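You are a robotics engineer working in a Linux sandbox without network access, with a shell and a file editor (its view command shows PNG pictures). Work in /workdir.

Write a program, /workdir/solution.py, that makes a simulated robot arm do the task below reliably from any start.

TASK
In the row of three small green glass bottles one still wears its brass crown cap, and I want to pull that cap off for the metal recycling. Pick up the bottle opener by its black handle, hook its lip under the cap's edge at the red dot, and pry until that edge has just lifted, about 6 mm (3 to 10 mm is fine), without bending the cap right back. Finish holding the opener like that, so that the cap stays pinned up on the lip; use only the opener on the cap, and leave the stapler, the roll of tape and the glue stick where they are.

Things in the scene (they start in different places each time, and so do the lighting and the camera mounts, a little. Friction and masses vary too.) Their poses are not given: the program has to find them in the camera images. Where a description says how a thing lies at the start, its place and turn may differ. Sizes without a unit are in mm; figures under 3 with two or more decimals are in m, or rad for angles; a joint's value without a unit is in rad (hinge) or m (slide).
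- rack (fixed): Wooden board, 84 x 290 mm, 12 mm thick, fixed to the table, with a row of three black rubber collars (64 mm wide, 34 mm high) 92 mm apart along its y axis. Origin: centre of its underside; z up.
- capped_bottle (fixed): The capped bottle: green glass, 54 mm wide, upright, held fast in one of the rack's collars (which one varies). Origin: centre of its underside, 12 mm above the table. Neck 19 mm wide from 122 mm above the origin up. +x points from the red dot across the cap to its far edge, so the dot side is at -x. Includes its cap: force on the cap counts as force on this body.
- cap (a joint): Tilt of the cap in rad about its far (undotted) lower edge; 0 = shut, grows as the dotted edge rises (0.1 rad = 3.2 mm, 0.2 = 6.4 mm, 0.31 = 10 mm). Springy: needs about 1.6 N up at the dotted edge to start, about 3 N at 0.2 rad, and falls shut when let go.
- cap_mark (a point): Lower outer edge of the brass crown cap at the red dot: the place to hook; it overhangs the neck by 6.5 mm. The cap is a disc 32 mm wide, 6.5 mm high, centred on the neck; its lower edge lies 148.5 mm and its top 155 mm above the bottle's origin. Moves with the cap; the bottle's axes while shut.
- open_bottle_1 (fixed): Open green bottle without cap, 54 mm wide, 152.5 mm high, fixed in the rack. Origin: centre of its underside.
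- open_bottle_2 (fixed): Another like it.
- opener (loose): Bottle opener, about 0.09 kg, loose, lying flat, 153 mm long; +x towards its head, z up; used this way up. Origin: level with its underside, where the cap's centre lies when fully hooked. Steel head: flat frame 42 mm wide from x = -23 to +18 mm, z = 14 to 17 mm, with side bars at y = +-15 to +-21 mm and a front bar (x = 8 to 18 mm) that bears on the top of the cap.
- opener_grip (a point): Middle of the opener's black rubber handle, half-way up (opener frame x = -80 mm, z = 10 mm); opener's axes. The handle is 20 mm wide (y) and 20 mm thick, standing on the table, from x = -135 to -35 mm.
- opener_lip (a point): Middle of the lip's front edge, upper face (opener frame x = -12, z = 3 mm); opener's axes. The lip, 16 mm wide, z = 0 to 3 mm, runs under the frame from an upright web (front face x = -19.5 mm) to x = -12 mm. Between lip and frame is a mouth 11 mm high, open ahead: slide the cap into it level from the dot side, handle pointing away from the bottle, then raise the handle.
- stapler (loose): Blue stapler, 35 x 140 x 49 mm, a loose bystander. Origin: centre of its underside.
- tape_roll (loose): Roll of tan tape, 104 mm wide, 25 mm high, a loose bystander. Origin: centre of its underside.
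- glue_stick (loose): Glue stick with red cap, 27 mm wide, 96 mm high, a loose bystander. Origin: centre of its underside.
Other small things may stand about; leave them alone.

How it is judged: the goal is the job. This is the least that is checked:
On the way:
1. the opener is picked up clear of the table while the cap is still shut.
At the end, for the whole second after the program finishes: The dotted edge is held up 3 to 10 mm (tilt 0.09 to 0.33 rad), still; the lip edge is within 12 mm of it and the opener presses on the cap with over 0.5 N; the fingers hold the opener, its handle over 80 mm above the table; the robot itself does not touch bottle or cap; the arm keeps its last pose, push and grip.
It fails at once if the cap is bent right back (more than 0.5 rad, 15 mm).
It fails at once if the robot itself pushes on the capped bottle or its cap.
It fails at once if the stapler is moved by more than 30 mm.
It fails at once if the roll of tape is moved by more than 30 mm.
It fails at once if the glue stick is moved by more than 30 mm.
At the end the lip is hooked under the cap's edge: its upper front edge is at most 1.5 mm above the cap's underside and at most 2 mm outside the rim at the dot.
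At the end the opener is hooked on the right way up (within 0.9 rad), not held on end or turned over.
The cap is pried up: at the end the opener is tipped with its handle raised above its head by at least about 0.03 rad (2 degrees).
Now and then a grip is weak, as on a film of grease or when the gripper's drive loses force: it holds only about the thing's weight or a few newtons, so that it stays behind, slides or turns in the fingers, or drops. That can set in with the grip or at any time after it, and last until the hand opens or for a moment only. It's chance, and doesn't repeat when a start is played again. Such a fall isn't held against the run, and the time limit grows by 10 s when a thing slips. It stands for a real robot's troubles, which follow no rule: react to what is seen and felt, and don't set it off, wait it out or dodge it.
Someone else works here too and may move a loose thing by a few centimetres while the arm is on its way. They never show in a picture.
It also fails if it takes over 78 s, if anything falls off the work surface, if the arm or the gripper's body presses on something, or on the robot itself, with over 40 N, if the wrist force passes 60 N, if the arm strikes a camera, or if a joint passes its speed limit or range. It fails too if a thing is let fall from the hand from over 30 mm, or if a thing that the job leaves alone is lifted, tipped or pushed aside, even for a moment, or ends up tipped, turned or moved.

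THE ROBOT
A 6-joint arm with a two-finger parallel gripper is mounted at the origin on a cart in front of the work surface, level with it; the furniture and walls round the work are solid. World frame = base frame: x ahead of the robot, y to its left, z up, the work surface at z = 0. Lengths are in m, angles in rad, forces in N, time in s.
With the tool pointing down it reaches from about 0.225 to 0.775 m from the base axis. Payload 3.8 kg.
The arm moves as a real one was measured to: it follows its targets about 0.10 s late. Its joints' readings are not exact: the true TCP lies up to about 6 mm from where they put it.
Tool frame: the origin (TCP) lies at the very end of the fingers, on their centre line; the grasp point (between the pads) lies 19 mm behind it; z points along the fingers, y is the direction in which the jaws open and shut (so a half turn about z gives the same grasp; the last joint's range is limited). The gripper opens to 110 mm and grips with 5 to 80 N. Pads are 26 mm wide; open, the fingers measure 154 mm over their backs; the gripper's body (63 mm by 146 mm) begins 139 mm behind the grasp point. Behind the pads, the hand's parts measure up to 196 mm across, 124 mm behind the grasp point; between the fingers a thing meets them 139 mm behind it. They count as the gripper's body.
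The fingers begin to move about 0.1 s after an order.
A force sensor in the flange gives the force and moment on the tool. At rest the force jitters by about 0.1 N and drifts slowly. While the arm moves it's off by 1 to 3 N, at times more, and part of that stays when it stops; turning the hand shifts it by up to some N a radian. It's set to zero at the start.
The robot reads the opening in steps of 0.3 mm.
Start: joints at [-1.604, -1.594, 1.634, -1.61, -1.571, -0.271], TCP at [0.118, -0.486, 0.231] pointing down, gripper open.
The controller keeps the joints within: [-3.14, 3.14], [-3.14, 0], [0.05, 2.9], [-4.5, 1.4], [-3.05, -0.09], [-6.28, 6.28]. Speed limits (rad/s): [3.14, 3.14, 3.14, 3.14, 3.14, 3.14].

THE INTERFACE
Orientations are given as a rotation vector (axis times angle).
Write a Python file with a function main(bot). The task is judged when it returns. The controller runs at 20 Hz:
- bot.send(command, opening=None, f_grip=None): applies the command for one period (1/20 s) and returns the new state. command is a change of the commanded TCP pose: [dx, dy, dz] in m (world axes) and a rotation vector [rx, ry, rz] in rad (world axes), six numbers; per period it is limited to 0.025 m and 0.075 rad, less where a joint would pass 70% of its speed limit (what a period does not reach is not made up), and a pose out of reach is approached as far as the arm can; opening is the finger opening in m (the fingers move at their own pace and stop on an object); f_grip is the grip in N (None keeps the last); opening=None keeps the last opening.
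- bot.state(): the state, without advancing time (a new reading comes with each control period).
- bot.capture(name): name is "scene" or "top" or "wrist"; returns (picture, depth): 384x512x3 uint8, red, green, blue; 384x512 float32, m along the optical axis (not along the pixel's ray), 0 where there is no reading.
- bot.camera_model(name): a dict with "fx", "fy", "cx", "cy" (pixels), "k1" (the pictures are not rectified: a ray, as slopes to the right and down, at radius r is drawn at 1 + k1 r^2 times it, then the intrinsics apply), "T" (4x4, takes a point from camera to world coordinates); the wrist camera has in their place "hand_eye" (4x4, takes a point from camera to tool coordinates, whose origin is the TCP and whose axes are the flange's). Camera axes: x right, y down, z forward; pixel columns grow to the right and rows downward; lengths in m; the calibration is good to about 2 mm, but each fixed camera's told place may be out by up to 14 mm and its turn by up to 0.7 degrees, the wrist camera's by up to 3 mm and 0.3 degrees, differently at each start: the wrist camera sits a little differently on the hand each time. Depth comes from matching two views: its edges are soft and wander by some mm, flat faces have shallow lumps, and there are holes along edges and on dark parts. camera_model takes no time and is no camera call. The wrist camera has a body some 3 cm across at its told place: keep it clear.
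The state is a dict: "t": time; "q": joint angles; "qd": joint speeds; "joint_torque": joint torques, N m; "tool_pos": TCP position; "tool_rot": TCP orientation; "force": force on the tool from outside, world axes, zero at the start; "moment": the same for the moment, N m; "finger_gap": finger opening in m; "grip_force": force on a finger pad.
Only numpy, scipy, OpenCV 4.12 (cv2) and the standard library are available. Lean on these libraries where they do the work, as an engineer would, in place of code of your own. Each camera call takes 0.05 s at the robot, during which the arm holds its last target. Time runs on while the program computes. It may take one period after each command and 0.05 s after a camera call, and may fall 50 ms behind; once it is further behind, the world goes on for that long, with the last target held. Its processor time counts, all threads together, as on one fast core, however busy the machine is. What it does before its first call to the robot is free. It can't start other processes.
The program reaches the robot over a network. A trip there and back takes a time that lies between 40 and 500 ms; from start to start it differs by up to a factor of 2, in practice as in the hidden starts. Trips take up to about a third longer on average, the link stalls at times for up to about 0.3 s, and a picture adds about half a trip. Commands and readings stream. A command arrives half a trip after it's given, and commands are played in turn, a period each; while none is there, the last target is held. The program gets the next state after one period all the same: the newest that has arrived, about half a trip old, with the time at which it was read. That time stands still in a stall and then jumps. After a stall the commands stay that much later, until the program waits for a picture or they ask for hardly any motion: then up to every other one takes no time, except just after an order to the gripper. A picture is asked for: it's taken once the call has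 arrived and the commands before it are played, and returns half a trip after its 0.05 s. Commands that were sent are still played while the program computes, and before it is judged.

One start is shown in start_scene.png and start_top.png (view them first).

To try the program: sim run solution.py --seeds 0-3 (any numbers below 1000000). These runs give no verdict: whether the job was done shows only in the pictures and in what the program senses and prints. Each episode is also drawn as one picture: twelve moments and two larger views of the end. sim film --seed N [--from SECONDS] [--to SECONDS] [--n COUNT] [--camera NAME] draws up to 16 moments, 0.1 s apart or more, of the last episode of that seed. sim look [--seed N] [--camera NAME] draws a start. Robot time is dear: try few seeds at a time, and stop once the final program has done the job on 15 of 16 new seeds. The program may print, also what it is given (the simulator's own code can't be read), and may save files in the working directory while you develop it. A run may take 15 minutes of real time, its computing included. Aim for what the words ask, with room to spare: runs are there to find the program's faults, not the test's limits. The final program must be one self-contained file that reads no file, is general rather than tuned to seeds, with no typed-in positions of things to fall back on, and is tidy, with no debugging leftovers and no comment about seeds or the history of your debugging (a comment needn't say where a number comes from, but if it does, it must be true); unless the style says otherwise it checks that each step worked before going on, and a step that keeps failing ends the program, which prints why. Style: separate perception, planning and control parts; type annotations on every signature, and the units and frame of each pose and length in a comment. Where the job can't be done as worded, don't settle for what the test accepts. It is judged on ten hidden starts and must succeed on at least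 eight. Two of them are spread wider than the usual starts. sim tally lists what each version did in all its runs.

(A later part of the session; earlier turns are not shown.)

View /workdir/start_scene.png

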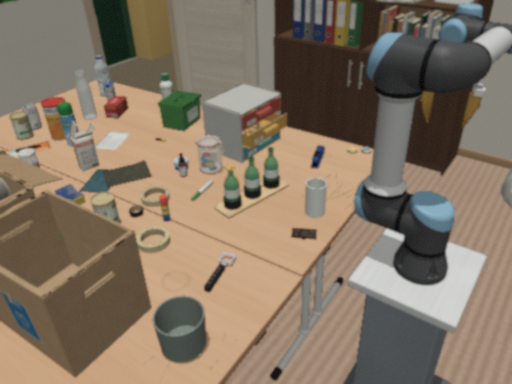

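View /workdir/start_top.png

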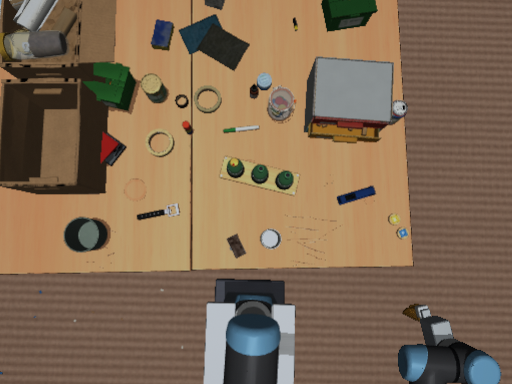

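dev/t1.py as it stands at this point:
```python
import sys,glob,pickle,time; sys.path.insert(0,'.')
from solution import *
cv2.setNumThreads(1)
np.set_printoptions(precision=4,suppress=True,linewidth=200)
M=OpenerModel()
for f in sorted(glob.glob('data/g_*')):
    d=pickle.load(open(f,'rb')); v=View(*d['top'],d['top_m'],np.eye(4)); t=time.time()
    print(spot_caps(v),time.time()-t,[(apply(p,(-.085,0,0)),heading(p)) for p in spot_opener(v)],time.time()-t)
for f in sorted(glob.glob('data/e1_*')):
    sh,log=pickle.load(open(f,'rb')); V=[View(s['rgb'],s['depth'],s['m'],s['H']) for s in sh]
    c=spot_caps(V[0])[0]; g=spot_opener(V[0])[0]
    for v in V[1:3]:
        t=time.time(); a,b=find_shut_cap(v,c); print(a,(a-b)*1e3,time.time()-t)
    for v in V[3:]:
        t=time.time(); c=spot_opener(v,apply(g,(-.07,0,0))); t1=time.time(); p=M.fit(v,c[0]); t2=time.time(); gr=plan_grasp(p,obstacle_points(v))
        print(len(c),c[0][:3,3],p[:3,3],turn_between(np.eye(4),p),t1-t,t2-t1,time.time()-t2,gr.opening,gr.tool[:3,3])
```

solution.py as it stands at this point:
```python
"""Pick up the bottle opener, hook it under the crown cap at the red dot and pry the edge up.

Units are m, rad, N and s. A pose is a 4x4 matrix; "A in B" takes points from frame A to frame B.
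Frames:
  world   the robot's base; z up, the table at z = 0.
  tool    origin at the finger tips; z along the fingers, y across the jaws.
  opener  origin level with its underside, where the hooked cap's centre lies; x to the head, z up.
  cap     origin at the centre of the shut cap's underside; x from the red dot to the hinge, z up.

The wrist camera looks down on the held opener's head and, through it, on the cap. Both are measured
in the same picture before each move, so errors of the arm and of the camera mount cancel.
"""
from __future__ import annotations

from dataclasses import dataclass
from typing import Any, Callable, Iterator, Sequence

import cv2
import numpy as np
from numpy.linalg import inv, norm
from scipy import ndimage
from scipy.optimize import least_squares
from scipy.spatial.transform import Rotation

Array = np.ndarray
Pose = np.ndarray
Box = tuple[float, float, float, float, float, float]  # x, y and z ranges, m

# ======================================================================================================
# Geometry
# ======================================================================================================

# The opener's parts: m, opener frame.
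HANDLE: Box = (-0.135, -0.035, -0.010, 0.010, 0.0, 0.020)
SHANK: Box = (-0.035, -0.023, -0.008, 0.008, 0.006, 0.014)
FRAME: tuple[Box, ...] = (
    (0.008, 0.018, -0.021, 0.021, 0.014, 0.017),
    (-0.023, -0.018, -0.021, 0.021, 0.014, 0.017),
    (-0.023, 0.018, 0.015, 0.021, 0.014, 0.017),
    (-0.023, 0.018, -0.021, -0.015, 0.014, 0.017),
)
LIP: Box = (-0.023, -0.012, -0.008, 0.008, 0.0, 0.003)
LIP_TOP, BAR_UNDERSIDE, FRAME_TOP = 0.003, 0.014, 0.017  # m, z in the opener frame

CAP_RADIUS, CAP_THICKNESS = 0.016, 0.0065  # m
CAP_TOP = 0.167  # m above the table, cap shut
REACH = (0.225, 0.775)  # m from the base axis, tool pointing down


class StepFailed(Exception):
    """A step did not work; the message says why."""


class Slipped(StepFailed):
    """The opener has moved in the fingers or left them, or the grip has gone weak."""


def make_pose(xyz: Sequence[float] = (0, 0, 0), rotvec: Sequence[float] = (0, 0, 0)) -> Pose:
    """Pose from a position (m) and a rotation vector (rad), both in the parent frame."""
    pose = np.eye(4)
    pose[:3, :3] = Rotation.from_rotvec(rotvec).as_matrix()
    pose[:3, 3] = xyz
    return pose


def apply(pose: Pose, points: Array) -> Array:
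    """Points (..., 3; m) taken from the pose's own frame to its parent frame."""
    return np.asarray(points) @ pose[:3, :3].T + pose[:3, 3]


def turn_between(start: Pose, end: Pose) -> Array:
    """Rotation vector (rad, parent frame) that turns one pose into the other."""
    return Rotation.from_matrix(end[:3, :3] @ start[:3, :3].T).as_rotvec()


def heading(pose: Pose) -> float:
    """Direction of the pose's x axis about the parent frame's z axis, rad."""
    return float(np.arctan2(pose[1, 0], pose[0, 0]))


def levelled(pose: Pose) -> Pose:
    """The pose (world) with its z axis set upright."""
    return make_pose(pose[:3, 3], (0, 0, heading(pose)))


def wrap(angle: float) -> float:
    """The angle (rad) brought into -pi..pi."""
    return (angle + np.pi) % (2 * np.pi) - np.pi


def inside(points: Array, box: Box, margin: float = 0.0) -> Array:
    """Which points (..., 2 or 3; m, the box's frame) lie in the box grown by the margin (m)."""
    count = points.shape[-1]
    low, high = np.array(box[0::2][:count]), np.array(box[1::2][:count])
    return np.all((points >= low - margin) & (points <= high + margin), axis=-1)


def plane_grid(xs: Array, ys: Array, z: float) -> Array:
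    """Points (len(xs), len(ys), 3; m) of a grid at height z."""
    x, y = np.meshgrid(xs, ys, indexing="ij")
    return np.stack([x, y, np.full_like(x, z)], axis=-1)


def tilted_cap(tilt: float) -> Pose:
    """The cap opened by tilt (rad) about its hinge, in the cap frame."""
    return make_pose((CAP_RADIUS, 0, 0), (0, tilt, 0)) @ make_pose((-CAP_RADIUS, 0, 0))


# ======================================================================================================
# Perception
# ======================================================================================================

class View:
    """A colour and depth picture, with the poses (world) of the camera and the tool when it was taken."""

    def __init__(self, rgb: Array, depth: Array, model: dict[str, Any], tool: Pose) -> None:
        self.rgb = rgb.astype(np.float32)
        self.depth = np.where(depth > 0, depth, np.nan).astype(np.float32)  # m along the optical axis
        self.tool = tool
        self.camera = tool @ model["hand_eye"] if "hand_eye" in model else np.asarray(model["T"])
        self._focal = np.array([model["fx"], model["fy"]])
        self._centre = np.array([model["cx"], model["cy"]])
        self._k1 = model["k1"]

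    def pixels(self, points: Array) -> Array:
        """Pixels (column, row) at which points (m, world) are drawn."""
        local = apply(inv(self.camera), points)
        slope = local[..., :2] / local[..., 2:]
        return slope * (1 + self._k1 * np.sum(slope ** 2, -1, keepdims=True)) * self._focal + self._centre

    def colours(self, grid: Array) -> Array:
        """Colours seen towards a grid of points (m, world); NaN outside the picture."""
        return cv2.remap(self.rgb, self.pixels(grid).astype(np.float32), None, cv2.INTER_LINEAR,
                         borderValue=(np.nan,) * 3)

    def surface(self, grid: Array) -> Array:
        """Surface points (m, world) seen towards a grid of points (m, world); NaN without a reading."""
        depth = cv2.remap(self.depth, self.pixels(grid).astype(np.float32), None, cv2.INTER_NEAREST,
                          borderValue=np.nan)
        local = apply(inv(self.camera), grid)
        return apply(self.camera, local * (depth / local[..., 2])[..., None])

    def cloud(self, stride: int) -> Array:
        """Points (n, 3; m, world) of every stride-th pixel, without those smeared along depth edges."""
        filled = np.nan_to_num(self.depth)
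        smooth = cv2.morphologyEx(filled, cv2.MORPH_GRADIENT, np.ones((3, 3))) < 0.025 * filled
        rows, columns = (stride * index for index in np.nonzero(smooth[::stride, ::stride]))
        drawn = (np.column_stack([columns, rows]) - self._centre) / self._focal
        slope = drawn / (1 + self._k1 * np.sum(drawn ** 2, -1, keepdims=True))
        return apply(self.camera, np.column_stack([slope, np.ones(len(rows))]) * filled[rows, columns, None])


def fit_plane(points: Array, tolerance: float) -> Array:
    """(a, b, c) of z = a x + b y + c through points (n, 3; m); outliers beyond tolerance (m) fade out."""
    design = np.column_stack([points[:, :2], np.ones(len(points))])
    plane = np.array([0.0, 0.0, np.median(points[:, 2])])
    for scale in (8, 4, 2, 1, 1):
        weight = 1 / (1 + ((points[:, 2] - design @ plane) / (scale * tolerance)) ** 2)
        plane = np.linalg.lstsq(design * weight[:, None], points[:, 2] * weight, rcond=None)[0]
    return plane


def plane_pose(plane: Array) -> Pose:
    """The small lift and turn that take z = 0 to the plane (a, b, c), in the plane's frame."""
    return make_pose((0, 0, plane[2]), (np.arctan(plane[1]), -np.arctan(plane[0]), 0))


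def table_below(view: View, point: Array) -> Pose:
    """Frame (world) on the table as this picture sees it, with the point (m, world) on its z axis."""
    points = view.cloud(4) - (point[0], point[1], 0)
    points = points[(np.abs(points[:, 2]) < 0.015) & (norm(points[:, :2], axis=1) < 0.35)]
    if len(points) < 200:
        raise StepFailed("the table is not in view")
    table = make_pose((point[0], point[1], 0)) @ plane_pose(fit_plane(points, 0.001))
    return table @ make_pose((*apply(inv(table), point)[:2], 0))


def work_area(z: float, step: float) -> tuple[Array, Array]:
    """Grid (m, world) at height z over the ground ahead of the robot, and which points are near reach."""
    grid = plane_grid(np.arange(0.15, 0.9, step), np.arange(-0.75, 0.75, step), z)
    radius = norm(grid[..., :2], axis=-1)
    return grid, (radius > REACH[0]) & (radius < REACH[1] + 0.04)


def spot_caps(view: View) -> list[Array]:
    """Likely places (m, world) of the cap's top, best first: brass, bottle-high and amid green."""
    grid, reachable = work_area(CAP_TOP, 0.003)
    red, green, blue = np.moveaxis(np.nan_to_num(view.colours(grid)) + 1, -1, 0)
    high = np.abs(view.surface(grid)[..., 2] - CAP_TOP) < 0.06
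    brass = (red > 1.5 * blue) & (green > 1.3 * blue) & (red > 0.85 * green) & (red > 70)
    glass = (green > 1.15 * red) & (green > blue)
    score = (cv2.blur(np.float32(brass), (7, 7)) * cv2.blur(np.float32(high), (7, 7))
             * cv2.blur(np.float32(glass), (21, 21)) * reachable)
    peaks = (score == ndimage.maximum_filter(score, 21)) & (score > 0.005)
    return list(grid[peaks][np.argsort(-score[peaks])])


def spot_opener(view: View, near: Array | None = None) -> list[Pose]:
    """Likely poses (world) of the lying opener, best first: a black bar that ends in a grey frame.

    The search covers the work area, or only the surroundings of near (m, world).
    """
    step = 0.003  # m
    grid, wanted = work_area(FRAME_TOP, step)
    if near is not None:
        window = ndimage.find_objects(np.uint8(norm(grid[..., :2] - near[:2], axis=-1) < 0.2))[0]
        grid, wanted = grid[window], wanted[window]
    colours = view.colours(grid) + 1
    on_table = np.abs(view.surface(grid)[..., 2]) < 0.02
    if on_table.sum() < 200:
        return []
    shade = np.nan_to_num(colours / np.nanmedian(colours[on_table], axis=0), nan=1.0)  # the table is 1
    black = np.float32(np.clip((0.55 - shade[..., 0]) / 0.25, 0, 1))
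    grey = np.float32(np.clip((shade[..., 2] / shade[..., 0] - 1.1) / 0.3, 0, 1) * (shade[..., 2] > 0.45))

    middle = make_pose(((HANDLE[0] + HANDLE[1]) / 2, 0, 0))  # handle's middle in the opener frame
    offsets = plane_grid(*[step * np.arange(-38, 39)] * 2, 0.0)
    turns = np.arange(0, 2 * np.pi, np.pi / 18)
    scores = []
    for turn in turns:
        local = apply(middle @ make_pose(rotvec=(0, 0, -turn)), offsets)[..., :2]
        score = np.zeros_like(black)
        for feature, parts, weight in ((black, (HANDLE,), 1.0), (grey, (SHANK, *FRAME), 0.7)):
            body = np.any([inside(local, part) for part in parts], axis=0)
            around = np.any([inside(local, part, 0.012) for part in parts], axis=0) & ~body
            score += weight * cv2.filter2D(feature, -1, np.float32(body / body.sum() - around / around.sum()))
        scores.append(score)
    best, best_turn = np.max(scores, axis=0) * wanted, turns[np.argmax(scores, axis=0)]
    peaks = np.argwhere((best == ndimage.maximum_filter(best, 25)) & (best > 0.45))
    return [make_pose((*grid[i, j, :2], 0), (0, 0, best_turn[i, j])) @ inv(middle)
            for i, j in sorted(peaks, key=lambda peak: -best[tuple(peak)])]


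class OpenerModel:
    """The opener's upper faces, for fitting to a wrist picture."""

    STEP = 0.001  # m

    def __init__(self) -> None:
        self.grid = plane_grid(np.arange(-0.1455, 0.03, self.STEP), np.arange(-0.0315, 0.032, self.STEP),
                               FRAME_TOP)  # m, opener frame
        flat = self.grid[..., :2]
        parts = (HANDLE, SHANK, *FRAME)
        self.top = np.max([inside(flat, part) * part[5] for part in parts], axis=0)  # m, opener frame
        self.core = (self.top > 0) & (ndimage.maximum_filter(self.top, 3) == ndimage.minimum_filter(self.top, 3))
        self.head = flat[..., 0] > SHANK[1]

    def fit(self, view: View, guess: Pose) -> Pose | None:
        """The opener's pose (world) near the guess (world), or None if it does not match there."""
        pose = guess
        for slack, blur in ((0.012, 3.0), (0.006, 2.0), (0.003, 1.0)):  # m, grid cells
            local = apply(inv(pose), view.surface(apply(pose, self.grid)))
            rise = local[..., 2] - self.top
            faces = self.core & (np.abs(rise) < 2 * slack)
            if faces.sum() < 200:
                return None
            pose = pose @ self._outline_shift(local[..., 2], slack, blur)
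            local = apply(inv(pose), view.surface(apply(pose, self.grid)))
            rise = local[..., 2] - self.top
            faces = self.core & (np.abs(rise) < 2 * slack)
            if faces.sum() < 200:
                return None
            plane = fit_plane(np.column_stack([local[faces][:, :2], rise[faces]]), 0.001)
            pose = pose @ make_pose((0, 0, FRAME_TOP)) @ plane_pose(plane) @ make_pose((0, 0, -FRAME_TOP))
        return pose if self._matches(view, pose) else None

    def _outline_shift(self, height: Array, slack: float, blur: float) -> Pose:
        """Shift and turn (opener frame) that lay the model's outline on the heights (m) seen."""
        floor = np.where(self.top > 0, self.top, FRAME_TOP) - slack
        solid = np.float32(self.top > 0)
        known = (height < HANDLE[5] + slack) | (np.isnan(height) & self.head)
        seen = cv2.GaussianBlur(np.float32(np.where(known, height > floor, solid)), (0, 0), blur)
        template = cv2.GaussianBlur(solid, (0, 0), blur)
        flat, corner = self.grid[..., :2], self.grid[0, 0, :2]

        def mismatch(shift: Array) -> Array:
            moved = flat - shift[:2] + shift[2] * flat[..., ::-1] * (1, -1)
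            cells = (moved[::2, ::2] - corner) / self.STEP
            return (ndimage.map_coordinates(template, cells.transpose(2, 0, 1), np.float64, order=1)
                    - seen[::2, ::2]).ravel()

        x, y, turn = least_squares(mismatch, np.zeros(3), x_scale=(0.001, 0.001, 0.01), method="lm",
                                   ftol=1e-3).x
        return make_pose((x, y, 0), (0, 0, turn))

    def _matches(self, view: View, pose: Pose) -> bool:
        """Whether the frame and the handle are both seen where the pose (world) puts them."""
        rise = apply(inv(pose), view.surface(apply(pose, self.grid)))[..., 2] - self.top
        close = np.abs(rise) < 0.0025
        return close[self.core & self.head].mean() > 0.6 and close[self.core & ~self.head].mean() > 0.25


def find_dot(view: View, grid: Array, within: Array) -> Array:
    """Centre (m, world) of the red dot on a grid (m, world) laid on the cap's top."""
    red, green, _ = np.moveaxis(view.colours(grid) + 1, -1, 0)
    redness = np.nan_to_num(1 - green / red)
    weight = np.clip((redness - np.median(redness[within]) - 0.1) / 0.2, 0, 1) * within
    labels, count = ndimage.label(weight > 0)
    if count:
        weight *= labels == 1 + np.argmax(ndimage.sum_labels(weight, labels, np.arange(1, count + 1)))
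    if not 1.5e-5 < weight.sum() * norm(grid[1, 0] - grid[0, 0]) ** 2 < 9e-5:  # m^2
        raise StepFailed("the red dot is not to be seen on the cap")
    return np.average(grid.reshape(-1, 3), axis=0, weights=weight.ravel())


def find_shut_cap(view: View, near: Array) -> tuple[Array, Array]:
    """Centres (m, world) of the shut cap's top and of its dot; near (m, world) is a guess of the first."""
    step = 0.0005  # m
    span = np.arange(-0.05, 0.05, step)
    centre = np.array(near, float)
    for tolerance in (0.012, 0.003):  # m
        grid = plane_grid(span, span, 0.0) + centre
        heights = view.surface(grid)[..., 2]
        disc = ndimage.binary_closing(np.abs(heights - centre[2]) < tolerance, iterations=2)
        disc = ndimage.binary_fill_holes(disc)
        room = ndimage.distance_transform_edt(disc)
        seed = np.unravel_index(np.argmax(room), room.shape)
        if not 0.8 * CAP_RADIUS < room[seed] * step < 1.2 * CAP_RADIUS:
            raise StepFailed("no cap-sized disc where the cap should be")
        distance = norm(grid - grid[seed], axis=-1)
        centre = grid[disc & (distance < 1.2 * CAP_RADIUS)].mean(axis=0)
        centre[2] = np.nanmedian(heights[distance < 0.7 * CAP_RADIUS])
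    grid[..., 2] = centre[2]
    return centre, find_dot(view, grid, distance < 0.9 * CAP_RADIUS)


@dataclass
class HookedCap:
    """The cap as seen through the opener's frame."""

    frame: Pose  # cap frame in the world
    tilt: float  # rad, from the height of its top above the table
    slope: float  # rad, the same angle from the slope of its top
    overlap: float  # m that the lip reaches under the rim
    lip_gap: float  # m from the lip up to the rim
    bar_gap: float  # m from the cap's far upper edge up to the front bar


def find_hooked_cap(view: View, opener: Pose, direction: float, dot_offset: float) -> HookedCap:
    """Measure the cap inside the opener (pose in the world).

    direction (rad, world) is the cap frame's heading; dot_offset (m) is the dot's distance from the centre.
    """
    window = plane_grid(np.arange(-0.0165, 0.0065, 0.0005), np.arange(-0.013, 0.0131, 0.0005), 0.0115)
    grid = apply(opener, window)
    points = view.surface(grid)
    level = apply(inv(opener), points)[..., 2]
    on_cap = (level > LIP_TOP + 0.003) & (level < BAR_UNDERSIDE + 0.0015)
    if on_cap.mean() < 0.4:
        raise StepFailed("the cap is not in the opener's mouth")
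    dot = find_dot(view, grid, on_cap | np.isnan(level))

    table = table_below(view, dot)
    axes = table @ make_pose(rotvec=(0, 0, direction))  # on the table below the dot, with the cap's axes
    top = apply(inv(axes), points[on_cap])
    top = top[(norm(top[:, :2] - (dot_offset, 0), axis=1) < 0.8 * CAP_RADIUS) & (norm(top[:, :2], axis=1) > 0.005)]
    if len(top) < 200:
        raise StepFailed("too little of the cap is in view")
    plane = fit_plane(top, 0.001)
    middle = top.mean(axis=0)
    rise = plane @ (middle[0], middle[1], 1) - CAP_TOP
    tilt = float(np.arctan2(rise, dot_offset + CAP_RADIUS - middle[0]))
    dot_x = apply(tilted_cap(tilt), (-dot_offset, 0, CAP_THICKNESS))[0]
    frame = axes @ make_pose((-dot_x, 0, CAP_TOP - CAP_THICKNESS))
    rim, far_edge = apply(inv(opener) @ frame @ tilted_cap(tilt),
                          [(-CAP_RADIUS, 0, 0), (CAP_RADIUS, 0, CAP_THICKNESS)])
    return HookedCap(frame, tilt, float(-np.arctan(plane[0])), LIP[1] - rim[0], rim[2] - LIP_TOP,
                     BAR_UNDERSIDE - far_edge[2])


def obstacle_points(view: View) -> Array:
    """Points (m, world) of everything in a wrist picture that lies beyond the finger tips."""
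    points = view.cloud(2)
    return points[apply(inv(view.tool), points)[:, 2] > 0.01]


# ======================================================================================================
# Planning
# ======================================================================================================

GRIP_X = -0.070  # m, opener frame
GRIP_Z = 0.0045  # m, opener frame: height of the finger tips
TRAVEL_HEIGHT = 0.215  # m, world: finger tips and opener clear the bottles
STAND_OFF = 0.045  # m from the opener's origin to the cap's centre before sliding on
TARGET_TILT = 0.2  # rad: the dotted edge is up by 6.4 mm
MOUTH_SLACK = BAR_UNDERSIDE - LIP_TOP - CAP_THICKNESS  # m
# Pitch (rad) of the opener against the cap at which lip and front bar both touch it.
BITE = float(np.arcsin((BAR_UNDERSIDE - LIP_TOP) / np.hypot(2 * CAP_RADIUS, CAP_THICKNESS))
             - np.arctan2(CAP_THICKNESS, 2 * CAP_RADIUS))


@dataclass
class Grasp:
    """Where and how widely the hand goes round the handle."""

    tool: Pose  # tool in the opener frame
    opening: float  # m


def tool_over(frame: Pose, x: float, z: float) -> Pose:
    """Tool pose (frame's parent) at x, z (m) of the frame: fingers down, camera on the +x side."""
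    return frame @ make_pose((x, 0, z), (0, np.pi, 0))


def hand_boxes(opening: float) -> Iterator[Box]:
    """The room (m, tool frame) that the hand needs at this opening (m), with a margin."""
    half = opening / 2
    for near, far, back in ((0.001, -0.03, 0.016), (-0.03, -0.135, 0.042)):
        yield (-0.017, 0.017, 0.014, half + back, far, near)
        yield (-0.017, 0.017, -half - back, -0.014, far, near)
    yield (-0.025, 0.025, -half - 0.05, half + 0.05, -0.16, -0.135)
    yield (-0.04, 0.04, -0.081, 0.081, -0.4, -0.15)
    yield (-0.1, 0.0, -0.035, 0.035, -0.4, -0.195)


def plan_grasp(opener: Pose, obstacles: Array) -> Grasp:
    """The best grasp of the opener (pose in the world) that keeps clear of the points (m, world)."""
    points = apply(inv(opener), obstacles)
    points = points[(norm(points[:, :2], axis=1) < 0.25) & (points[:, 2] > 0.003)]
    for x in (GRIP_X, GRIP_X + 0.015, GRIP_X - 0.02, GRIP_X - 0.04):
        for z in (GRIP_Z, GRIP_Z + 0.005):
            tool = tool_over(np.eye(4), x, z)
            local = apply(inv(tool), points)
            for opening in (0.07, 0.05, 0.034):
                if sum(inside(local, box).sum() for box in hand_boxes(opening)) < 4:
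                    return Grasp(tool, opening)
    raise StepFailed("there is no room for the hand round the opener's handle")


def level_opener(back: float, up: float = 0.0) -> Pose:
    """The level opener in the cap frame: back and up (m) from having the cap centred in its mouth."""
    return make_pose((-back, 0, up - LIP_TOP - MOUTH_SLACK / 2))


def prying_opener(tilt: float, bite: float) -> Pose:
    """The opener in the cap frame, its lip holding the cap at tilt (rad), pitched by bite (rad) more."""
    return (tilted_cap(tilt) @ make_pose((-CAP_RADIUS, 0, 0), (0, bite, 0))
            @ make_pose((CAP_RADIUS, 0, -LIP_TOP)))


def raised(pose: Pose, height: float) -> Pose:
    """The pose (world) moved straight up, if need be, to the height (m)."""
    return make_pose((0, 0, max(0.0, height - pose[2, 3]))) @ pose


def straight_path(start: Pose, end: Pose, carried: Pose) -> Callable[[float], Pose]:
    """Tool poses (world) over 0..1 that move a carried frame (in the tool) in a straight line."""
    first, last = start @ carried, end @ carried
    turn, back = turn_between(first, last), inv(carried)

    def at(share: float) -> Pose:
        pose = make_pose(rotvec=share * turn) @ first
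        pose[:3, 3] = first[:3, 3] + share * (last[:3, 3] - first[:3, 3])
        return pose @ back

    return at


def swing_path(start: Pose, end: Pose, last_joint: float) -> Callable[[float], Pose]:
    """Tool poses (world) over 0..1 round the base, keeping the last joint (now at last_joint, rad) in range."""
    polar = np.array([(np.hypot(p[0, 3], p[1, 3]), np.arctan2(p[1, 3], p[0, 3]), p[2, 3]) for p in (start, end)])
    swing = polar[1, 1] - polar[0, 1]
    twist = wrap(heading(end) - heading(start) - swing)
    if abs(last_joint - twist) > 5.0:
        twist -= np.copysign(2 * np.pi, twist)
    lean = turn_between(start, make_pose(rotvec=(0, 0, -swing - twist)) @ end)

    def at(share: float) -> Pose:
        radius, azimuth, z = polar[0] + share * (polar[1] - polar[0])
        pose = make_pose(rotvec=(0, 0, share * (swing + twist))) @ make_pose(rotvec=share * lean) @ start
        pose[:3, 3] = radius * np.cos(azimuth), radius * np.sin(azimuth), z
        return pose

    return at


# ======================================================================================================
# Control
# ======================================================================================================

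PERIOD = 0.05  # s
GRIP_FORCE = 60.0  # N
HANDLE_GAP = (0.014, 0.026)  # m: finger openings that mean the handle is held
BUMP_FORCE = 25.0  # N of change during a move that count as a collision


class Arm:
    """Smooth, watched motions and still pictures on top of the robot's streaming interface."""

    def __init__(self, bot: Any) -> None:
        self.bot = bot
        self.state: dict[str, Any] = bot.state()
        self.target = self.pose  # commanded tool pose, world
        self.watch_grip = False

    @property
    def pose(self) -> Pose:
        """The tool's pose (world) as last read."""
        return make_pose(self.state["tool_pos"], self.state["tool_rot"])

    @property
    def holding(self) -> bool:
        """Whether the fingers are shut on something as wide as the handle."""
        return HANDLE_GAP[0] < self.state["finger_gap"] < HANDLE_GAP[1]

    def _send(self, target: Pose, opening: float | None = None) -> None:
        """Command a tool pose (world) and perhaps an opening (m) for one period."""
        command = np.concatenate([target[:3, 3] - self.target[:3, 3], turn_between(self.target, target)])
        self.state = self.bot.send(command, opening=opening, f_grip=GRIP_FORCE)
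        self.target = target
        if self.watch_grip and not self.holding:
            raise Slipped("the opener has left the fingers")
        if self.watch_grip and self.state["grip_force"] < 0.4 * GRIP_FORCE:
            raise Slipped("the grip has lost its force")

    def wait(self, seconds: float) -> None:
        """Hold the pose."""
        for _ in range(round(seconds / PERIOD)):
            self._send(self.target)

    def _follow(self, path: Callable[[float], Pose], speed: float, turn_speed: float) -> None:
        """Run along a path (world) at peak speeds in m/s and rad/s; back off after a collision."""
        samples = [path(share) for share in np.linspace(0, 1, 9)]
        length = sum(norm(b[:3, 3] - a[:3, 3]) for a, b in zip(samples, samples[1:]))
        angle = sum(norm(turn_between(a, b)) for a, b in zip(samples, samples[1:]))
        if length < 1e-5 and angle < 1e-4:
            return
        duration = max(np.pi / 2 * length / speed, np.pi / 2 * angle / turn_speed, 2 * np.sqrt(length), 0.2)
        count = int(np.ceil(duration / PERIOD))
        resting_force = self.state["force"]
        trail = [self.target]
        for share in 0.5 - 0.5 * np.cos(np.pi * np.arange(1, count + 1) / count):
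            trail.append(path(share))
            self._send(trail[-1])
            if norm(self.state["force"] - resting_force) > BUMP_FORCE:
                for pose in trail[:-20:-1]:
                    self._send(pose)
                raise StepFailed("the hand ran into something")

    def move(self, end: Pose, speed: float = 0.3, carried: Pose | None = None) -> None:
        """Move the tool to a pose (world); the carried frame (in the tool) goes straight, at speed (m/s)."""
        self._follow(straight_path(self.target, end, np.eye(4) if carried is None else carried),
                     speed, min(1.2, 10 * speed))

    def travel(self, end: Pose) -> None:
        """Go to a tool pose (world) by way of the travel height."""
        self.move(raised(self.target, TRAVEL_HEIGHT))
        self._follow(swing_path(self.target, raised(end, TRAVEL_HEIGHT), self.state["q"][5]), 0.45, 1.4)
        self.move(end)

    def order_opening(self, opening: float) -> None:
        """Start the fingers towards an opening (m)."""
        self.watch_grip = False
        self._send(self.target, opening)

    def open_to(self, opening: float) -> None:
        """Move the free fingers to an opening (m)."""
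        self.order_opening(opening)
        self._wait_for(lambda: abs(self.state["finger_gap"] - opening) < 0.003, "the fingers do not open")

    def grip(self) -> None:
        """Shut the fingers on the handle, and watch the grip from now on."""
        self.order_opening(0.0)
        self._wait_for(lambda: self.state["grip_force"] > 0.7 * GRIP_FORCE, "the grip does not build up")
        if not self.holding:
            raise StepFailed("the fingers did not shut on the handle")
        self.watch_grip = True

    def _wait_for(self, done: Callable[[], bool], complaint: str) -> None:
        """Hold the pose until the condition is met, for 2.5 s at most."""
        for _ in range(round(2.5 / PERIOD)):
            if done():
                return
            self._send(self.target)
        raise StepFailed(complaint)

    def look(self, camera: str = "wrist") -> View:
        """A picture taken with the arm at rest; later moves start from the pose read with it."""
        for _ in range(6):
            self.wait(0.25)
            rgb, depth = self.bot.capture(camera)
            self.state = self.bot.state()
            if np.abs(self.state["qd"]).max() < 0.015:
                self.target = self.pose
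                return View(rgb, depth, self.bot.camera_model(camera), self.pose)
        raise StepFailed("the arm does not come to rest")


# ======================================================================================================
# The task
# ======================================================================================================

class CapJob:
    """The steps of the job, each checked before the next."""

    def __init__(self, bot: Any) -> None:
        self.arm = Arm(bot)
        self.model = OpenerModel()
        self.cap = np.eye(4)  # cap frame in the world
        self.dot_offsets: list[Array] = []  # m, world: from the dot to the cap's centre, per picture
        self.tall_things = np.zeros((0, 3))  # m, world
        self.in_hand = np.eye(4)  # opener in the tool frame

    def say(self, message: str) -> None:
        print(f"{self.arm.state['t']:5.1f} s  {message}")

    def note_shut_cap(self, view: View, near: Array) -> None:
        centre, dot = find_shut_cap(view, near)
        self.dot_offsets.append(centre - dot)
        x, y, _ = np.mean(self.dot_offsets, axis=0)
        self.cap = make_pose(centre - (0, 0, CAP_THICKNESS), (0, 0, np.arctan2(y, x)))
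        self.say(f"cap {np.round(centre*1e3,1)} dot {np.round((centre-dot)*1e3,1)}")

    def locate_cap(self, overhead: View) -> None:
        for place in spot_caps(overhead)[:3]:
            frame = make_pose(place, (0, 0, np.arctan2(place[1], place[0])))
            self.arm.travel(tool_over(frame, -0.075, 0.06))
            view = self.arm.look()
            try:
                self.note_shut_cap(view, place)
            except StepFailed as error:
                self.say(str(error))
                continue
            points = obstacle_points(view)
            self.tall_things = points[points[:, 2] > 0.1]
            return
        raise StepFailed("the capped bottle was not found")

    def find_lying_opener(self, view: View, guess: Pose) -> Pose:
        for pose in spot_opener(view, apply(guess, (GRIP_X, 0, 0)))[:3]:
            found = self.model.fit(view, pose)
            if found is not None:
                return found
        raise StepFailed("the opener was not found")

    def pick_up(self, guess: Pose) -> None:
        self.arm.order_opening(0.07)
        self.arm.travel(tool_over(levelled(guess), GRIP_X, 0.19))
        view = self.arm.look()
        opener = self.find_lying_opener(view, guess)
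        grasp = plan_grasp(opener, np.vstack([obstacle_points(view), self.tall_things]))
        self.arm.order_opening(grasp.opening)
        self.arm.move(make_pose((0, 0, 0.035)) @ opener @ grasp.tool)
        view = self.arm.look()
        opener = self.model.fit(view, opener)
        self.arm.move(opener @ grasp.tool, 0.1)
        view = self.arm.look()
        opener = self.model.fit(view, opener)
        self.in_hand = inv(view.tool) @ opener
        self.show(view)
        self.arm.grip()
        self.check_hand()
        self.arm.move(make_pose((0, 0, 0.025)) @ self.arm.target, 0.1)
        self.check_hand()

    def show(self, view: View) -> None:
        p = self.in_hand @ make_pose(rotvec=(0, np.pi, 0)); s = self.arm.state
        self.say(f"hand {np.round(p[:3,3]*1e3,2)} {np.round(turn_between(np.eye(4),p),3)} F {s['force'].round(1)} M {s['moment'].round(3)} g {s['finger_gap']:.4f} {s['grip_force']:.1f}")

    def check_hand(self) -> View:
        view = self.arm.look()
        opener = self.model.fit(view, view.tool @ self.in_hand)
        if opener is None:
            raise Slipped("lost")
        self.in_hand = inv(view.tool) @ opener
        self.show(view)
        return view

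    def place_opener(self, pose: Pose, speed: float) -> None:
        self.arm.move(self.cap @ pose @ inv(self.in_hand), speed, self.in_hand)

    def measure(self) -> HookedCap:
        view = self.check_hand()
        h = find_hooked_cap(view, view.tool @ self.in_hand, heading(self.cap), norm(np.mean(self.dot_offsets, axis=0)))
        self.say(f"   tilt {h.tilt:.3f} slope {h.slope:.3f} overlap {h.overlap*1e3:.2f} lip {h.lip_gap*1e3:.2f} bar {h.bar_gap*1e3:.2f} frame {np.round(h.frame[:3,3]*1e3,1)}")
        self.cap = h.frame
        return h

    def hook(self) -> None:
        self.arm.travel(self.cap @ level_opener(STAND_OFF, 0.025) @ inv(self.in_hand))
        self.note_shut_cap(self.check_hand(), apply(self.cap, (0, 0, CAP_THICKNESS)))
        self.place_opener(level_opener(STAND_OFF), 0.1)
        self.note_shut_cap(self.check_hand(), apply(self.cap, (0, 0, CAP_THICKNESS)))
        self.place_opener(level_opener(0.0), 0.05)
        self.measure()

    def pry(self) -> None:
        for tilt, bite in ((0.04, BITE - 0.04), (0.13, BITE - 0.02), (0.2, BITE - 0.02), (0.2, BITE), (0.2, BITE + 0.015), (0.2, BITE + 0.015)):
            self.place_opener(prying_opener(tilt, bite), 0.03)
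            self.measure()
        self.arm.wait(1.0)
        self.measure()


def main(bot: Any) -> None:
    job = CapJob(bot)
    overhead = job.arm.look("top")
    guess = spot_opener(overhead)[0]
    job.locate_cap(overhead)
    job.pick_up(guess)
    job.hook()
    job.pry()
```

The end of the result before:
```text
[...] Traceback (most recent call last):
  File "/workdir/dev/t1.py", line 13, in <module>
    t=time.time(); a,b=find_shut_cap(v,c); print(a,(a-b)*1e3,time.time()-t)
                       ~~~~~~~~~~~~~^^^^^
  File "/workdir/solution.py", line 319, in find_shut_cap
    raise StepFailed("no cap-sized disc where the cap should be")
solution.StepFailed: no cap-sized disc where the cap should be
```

```bash
cd /workdir; cat > dev/t2.py <<'E'
import sys,glob,pickle,time; sys.path.insert(0,'.')
from solution import *
r=[]
for f in sorted(glob.glob('data/e1_*')):
    sh,log=pickle.load(open(f,'rb')); V=[View(s['rgb'],s['depth'],s['m'],s['H']) for s in sh]
    c=spot_caps(V[0])[0]; print(spot_caps(V[0]))
    span=np.arange(-0.05,0.05,0.0005); g=plane_grid(span,span,0)+c
    for v in V[1:3]:
        h=v.surface(g)[...,2]; r.append(np.vstack([v.colours(g)[...,::-1],np.dstack([(abs(h-c[2])<0.012)*255]*3)]))
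cv2.imwrite('v.png',np.hstack(r))
E
python3 dev/t2.py
```

View /workdir/v.png

```text
[array([ 0.606, -0.228,  0.167]), array([ 0.642, -0.132,  0.167]), array([ 0.66 , -0.057,  0.167]), array([0.375, 0.621, 0.167]), array([ 0.75 , -0.192,  0.167])]
[array([0.483, 0.144, 0.167]), array([ 0.561, -0.024,  0.167]), array([ 0.561, -0.018,  0.167]), array([0.531, 0.063, 0.167])]
[ WARN:0@1.142] global loadsave.cpp:1063 imwrite_ Unsupported depth image for selected encoder is fallbacked to CV_8U.
```

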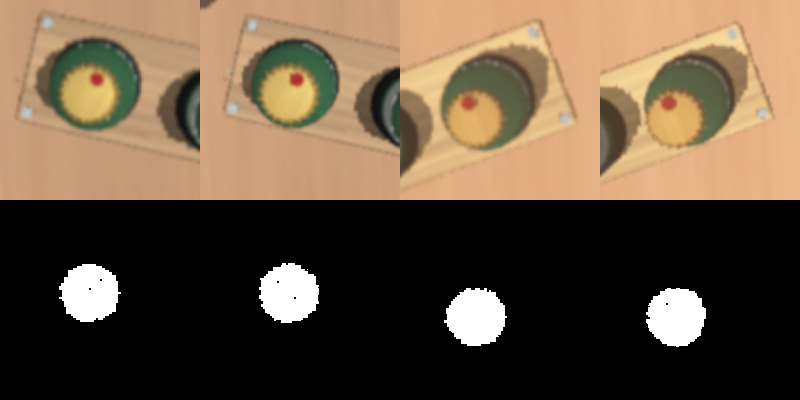

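```bash
cd /workdir; python3 - <<'E'
s=open('solution.py').read()
a=s.index('def spot_caps'); b=s.index('class OpenerModel')
s=s[:a]+'''def shades(view: View, grid: Array) -> Array:
    """Red, green and blue (3, ...) towards a grid (m, world) over the table's own, which undoes the light."""
    colours = view.colours(grid) + 1
    on_table = (np.abs(view.surface(grid)[..., 2]) < 0.02) & np.isfinite(colours[..., 0])
    if on_table.sum() < 200:
        raise StepFailed("the table is not in view")
    return np.moveaxis(np.nan_to_num(colours / np.median(colours[on_table], axis=0), nan=1.0), -1, 0)


def ramp(values: Array, low: float, high: float) -> Array:
    """0 at low, rising to 1 at high."""
    return np.float32(np.clip((values - low) / (high - low), 0, 1))


def spot_caps(view: View) -> list[Array]:
    """Likely places (m, world) of the cap's top, best first: brass, bottle-high and amid green."""
    grid, reachable = work_area(CAP_TOP, 0.003)
    red, green, blue = shades(view, grid)
    high = np.float32(np.abs(view.surface(grid)[..., 2] - CAP_TOP) < 0.07)
    brass = ramp((red + green) / (2 * blue), 1.0, 1.25) * ramp(red, 0.3, 0.6)
    glass = ramp(green / red, 1.3, 1.6)
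    score = cv2.blur(brass, (7, 7)) * cv2.blur(high, (7, 7)) * cv2.blur(glass, (21, 21)) * reachable
    peaks = (score == ndimage.maximum_filter(score, 21)) & (score > 0.005)
    return list(grid[peaks][np.argsort(-score[peaks])])


class OpenerSpotter:
    """Finds the lying opener roughly, by its colours: a black bar that ends in a grey frame."""

    STEP = 0.004  # m

    def __init__(self) -> None:
        self.middle = make_pose(((HANDLE[0] + HANDLE[1]) / 2, 0, 0))  # the handle's middle, opener frame
        self.turns = np.arange(0, 2 * np.pi, np.pi / 18)  # rad, world
        self.kernels = [(self._kernel((HANDLE,), turn), self._kernel((SHANK, *FRAME), turn))
                        for turn in self.turns]

    def _kernel(self, parts: Sequence[Box], turn: float) -> Array:
        """Filter for the contrast between the parts, turned (rad) about the middle, and their surroundings."""
        offsets = plane_grid(*[self.STEP * np.arange(-29, 30)] * 2, 0.0)
        local = apply(self.middle @ make_pose(rotvec=(0, 0, -turn)), offsets)[..., :2]
        body = np.any([inside(local, part) for part in parts], axis=0)
        around = np.any([inside(local, part, 0.012) for part in parts], axis=0) & ~body
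        return np.float32(body / body.sum() - around / around.sum())

    def spot(self, view: View, near: Array | None = None) -> list[Pose]:
        """Likely poses (world), best first, in the work area or only round near (m, world)."""
        grid, wanted = work_area(FRAME_TOP, self.STEP)
        if near is not None:
            window = ndimage.find_objects(np.uint8(norm(grid[..., :2] - near[:2], axis=-1) < 0.25))[0]
            grid, wanted = grid[window], wanted[window]
        red, _, blue = shades(view, grid)
        neutral = ramp(blue / red, 3.0, 2.2)
        black = ramp(red, 0.5, 0.25) * neutral
        grey = ramp(blue / red, 1.1, 1.4) * ramp(blue, 0.35, 0.55) * neutral
        scores = np.array([cv2.filter2D(black, -1, handle) * (0.2 + cv2.filter2D(grey, -1, head)).clip(0)
                           for handle, head in self.kernels])
        best = scores.max(axis=0) * wanted
        peaks = np.argwhere((best == ndimage.maximum_filter(best, 21)) & (best > 0.12))
        return [make_pose((*grid[i, j, :2], 0), (0, 0, self.turns[scores[:, i, j].argmax()])) @ inv(self.middle)
                for i, j in sorted(peaks, key=lambda peak: -best[tuple(peak)])]


'''+s[b:]
s=s.replace("for tolerance in (0.012, 0.003):","for tolerance in (0.015, 0.008):").replace("0.8 * CAP_RADIUS < room","0.7 * CAP_RADIUS < room")
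s=s.replace("""        self.arm = Arm(bot)
        self.model = OpenerModel()
""","""        self.spotter = OpenerSpotter()
        self.model = OpenerModel()
        self.arm = Arm(bot)
""").replace("in spot_opener(view","in self.spotter.spot(view").replace("= spot_opener(overhead)","= job.spotter.spot(overhead)")
open('solution.py','w').write(s)
E
sed -i 's/^M=OpenerModel()/M=OpenerModel(); spot_opener=OpenerSpotter().spot/' dev/t1.py; OMP_NUM_THREADS=1 python3 dev/t1.py
```

```text
[array([ 0.606, -0.228,  0.167]), array([ 0.777, -0.195,  0.167])] 0.15093016624450684 [(array([0.486, 0.31 , 0.   ]), -0.8726646259971649), (array([ 0.21 , -0.098,  0.   ]), 3.141592653589793), (array([0.438, 0.606, 0.   ]), 1.5707963267948963), (array([0.346, 0.61 , 0.   ]), 1.5707963267948963)] 0.8210902214050293
[array([0.483, 0.144, 0.167]), array([ 0.771, -0.264,  0.167]), array([ 0.765, -0.171,  0.167]), array([ 0.552, -0.042,  0.167]), array([0.531, 0.06 , 0.167])] 0.11084318161010742 [(array([0.478, 0.346, 0.   ]), 2.96705972839036), (array([0.414, 0.614, 0.   ]), 1.3962634015954636)] 0.7309412956237793
[array([ 0.63 , -0.063,  0.167]), array([ 0.78 , -0.207,  0.167])] 0.10898160934448242 [(array([0.442, 0.422, 0.   ]), -1.9198621771937632), (array([ 0.234, -0.078,  0.   ]), -1.5707963267948968), (array([ 0.234, -0.034,  0.   ]), -1.5707963267948968), (array([ 0.21 , -0.122,  0.   ]), 3.141592653589793)] 0.72576904296875
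[array([0.585, 0.021, 0.167]), array([ 0.783, -0.189,  0.167]), array([ 0.594, -0.177,  0.167]), array([ 0.594, -0.09 ,  0.167]), array([0.768, 0.27 , 0.167])] 0.0880281925201416 [(array([0.57 , 0.382, 0.   ]), -0.8726646259971649), (array([0.438, 0.602, 0.   ]), 1.3962634015954636), (array([0.346, 0.602, 0.   ]), 1.7453292519943295)] 0.7081403732299805
[ 0.602  -0.2332  0.171 ] [ 6.8091 -3.6808  0.    ] 0.05768418312072754
[ 0.6022 -0.2335  0.1709] [ 6.7952 -3.8093 -0.    ] 0.05615854263305664
1 [0.5326 0.2449 0.    ] [0.5339 0.2489 0.0036] [ 0.0033 -0.0005 -0.8213] 0.21870851516723633 0.12305474281311035 0.016077280044555664 0.07 [-0.07    0.      0.0045]
1 [0.5326 0.2449 0.    ] [0.5335 0.2489 0.0038] [ 0.0067 -0.0057 -0.8212] 0.22057819366455078 0.09756135940551758 0.015651226043701172 0.07 [-0.07    0.      0.0045]
1 [0.5326 0.2449 0.    ] [0.5334 0.2486 0.0037] [ 0.0068 -0.0078 -0.822 ] 0.21711969375610352 0.09289145469665527 0.015908479690551758 0.07 [-0.07    0.      0.0045]
[0.4912 0.1319 0.1691] [ 7.0822  3.7778 -0.    ] 0.05924868583679199
[0.491  0.132  0.1691] [ 6.7674  3.8766 -0.    ] 0.059320688247680664
1 [0.4063 0.3408 0.    ] [0.4087 0.3359 0.0019] [-0.0141 -0.0004  3.0526] 0.22612261772155762 0.11098670959472656 0.015844345092773438 0.07 [-0.07    0.      0.0045]
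4 [0.4063 0.3408 0.    ] [0.4077 0.3361 0.0019] [-0.0167 -0.0026  3.051 ] 0.224409818649292 0.10389852523803711 0.017482280731201172 0.07 [-0.07    0.      0.0045]
1 [0.4063 0.3408 0.    ] [0.4076 0.3364 0.0021] [-0.0109 -0.0005  3.0462] 0.22069072723388672 0.12304162979125977 0.01710343360900879 0.07 [-0.07    0.      0.0045]
```

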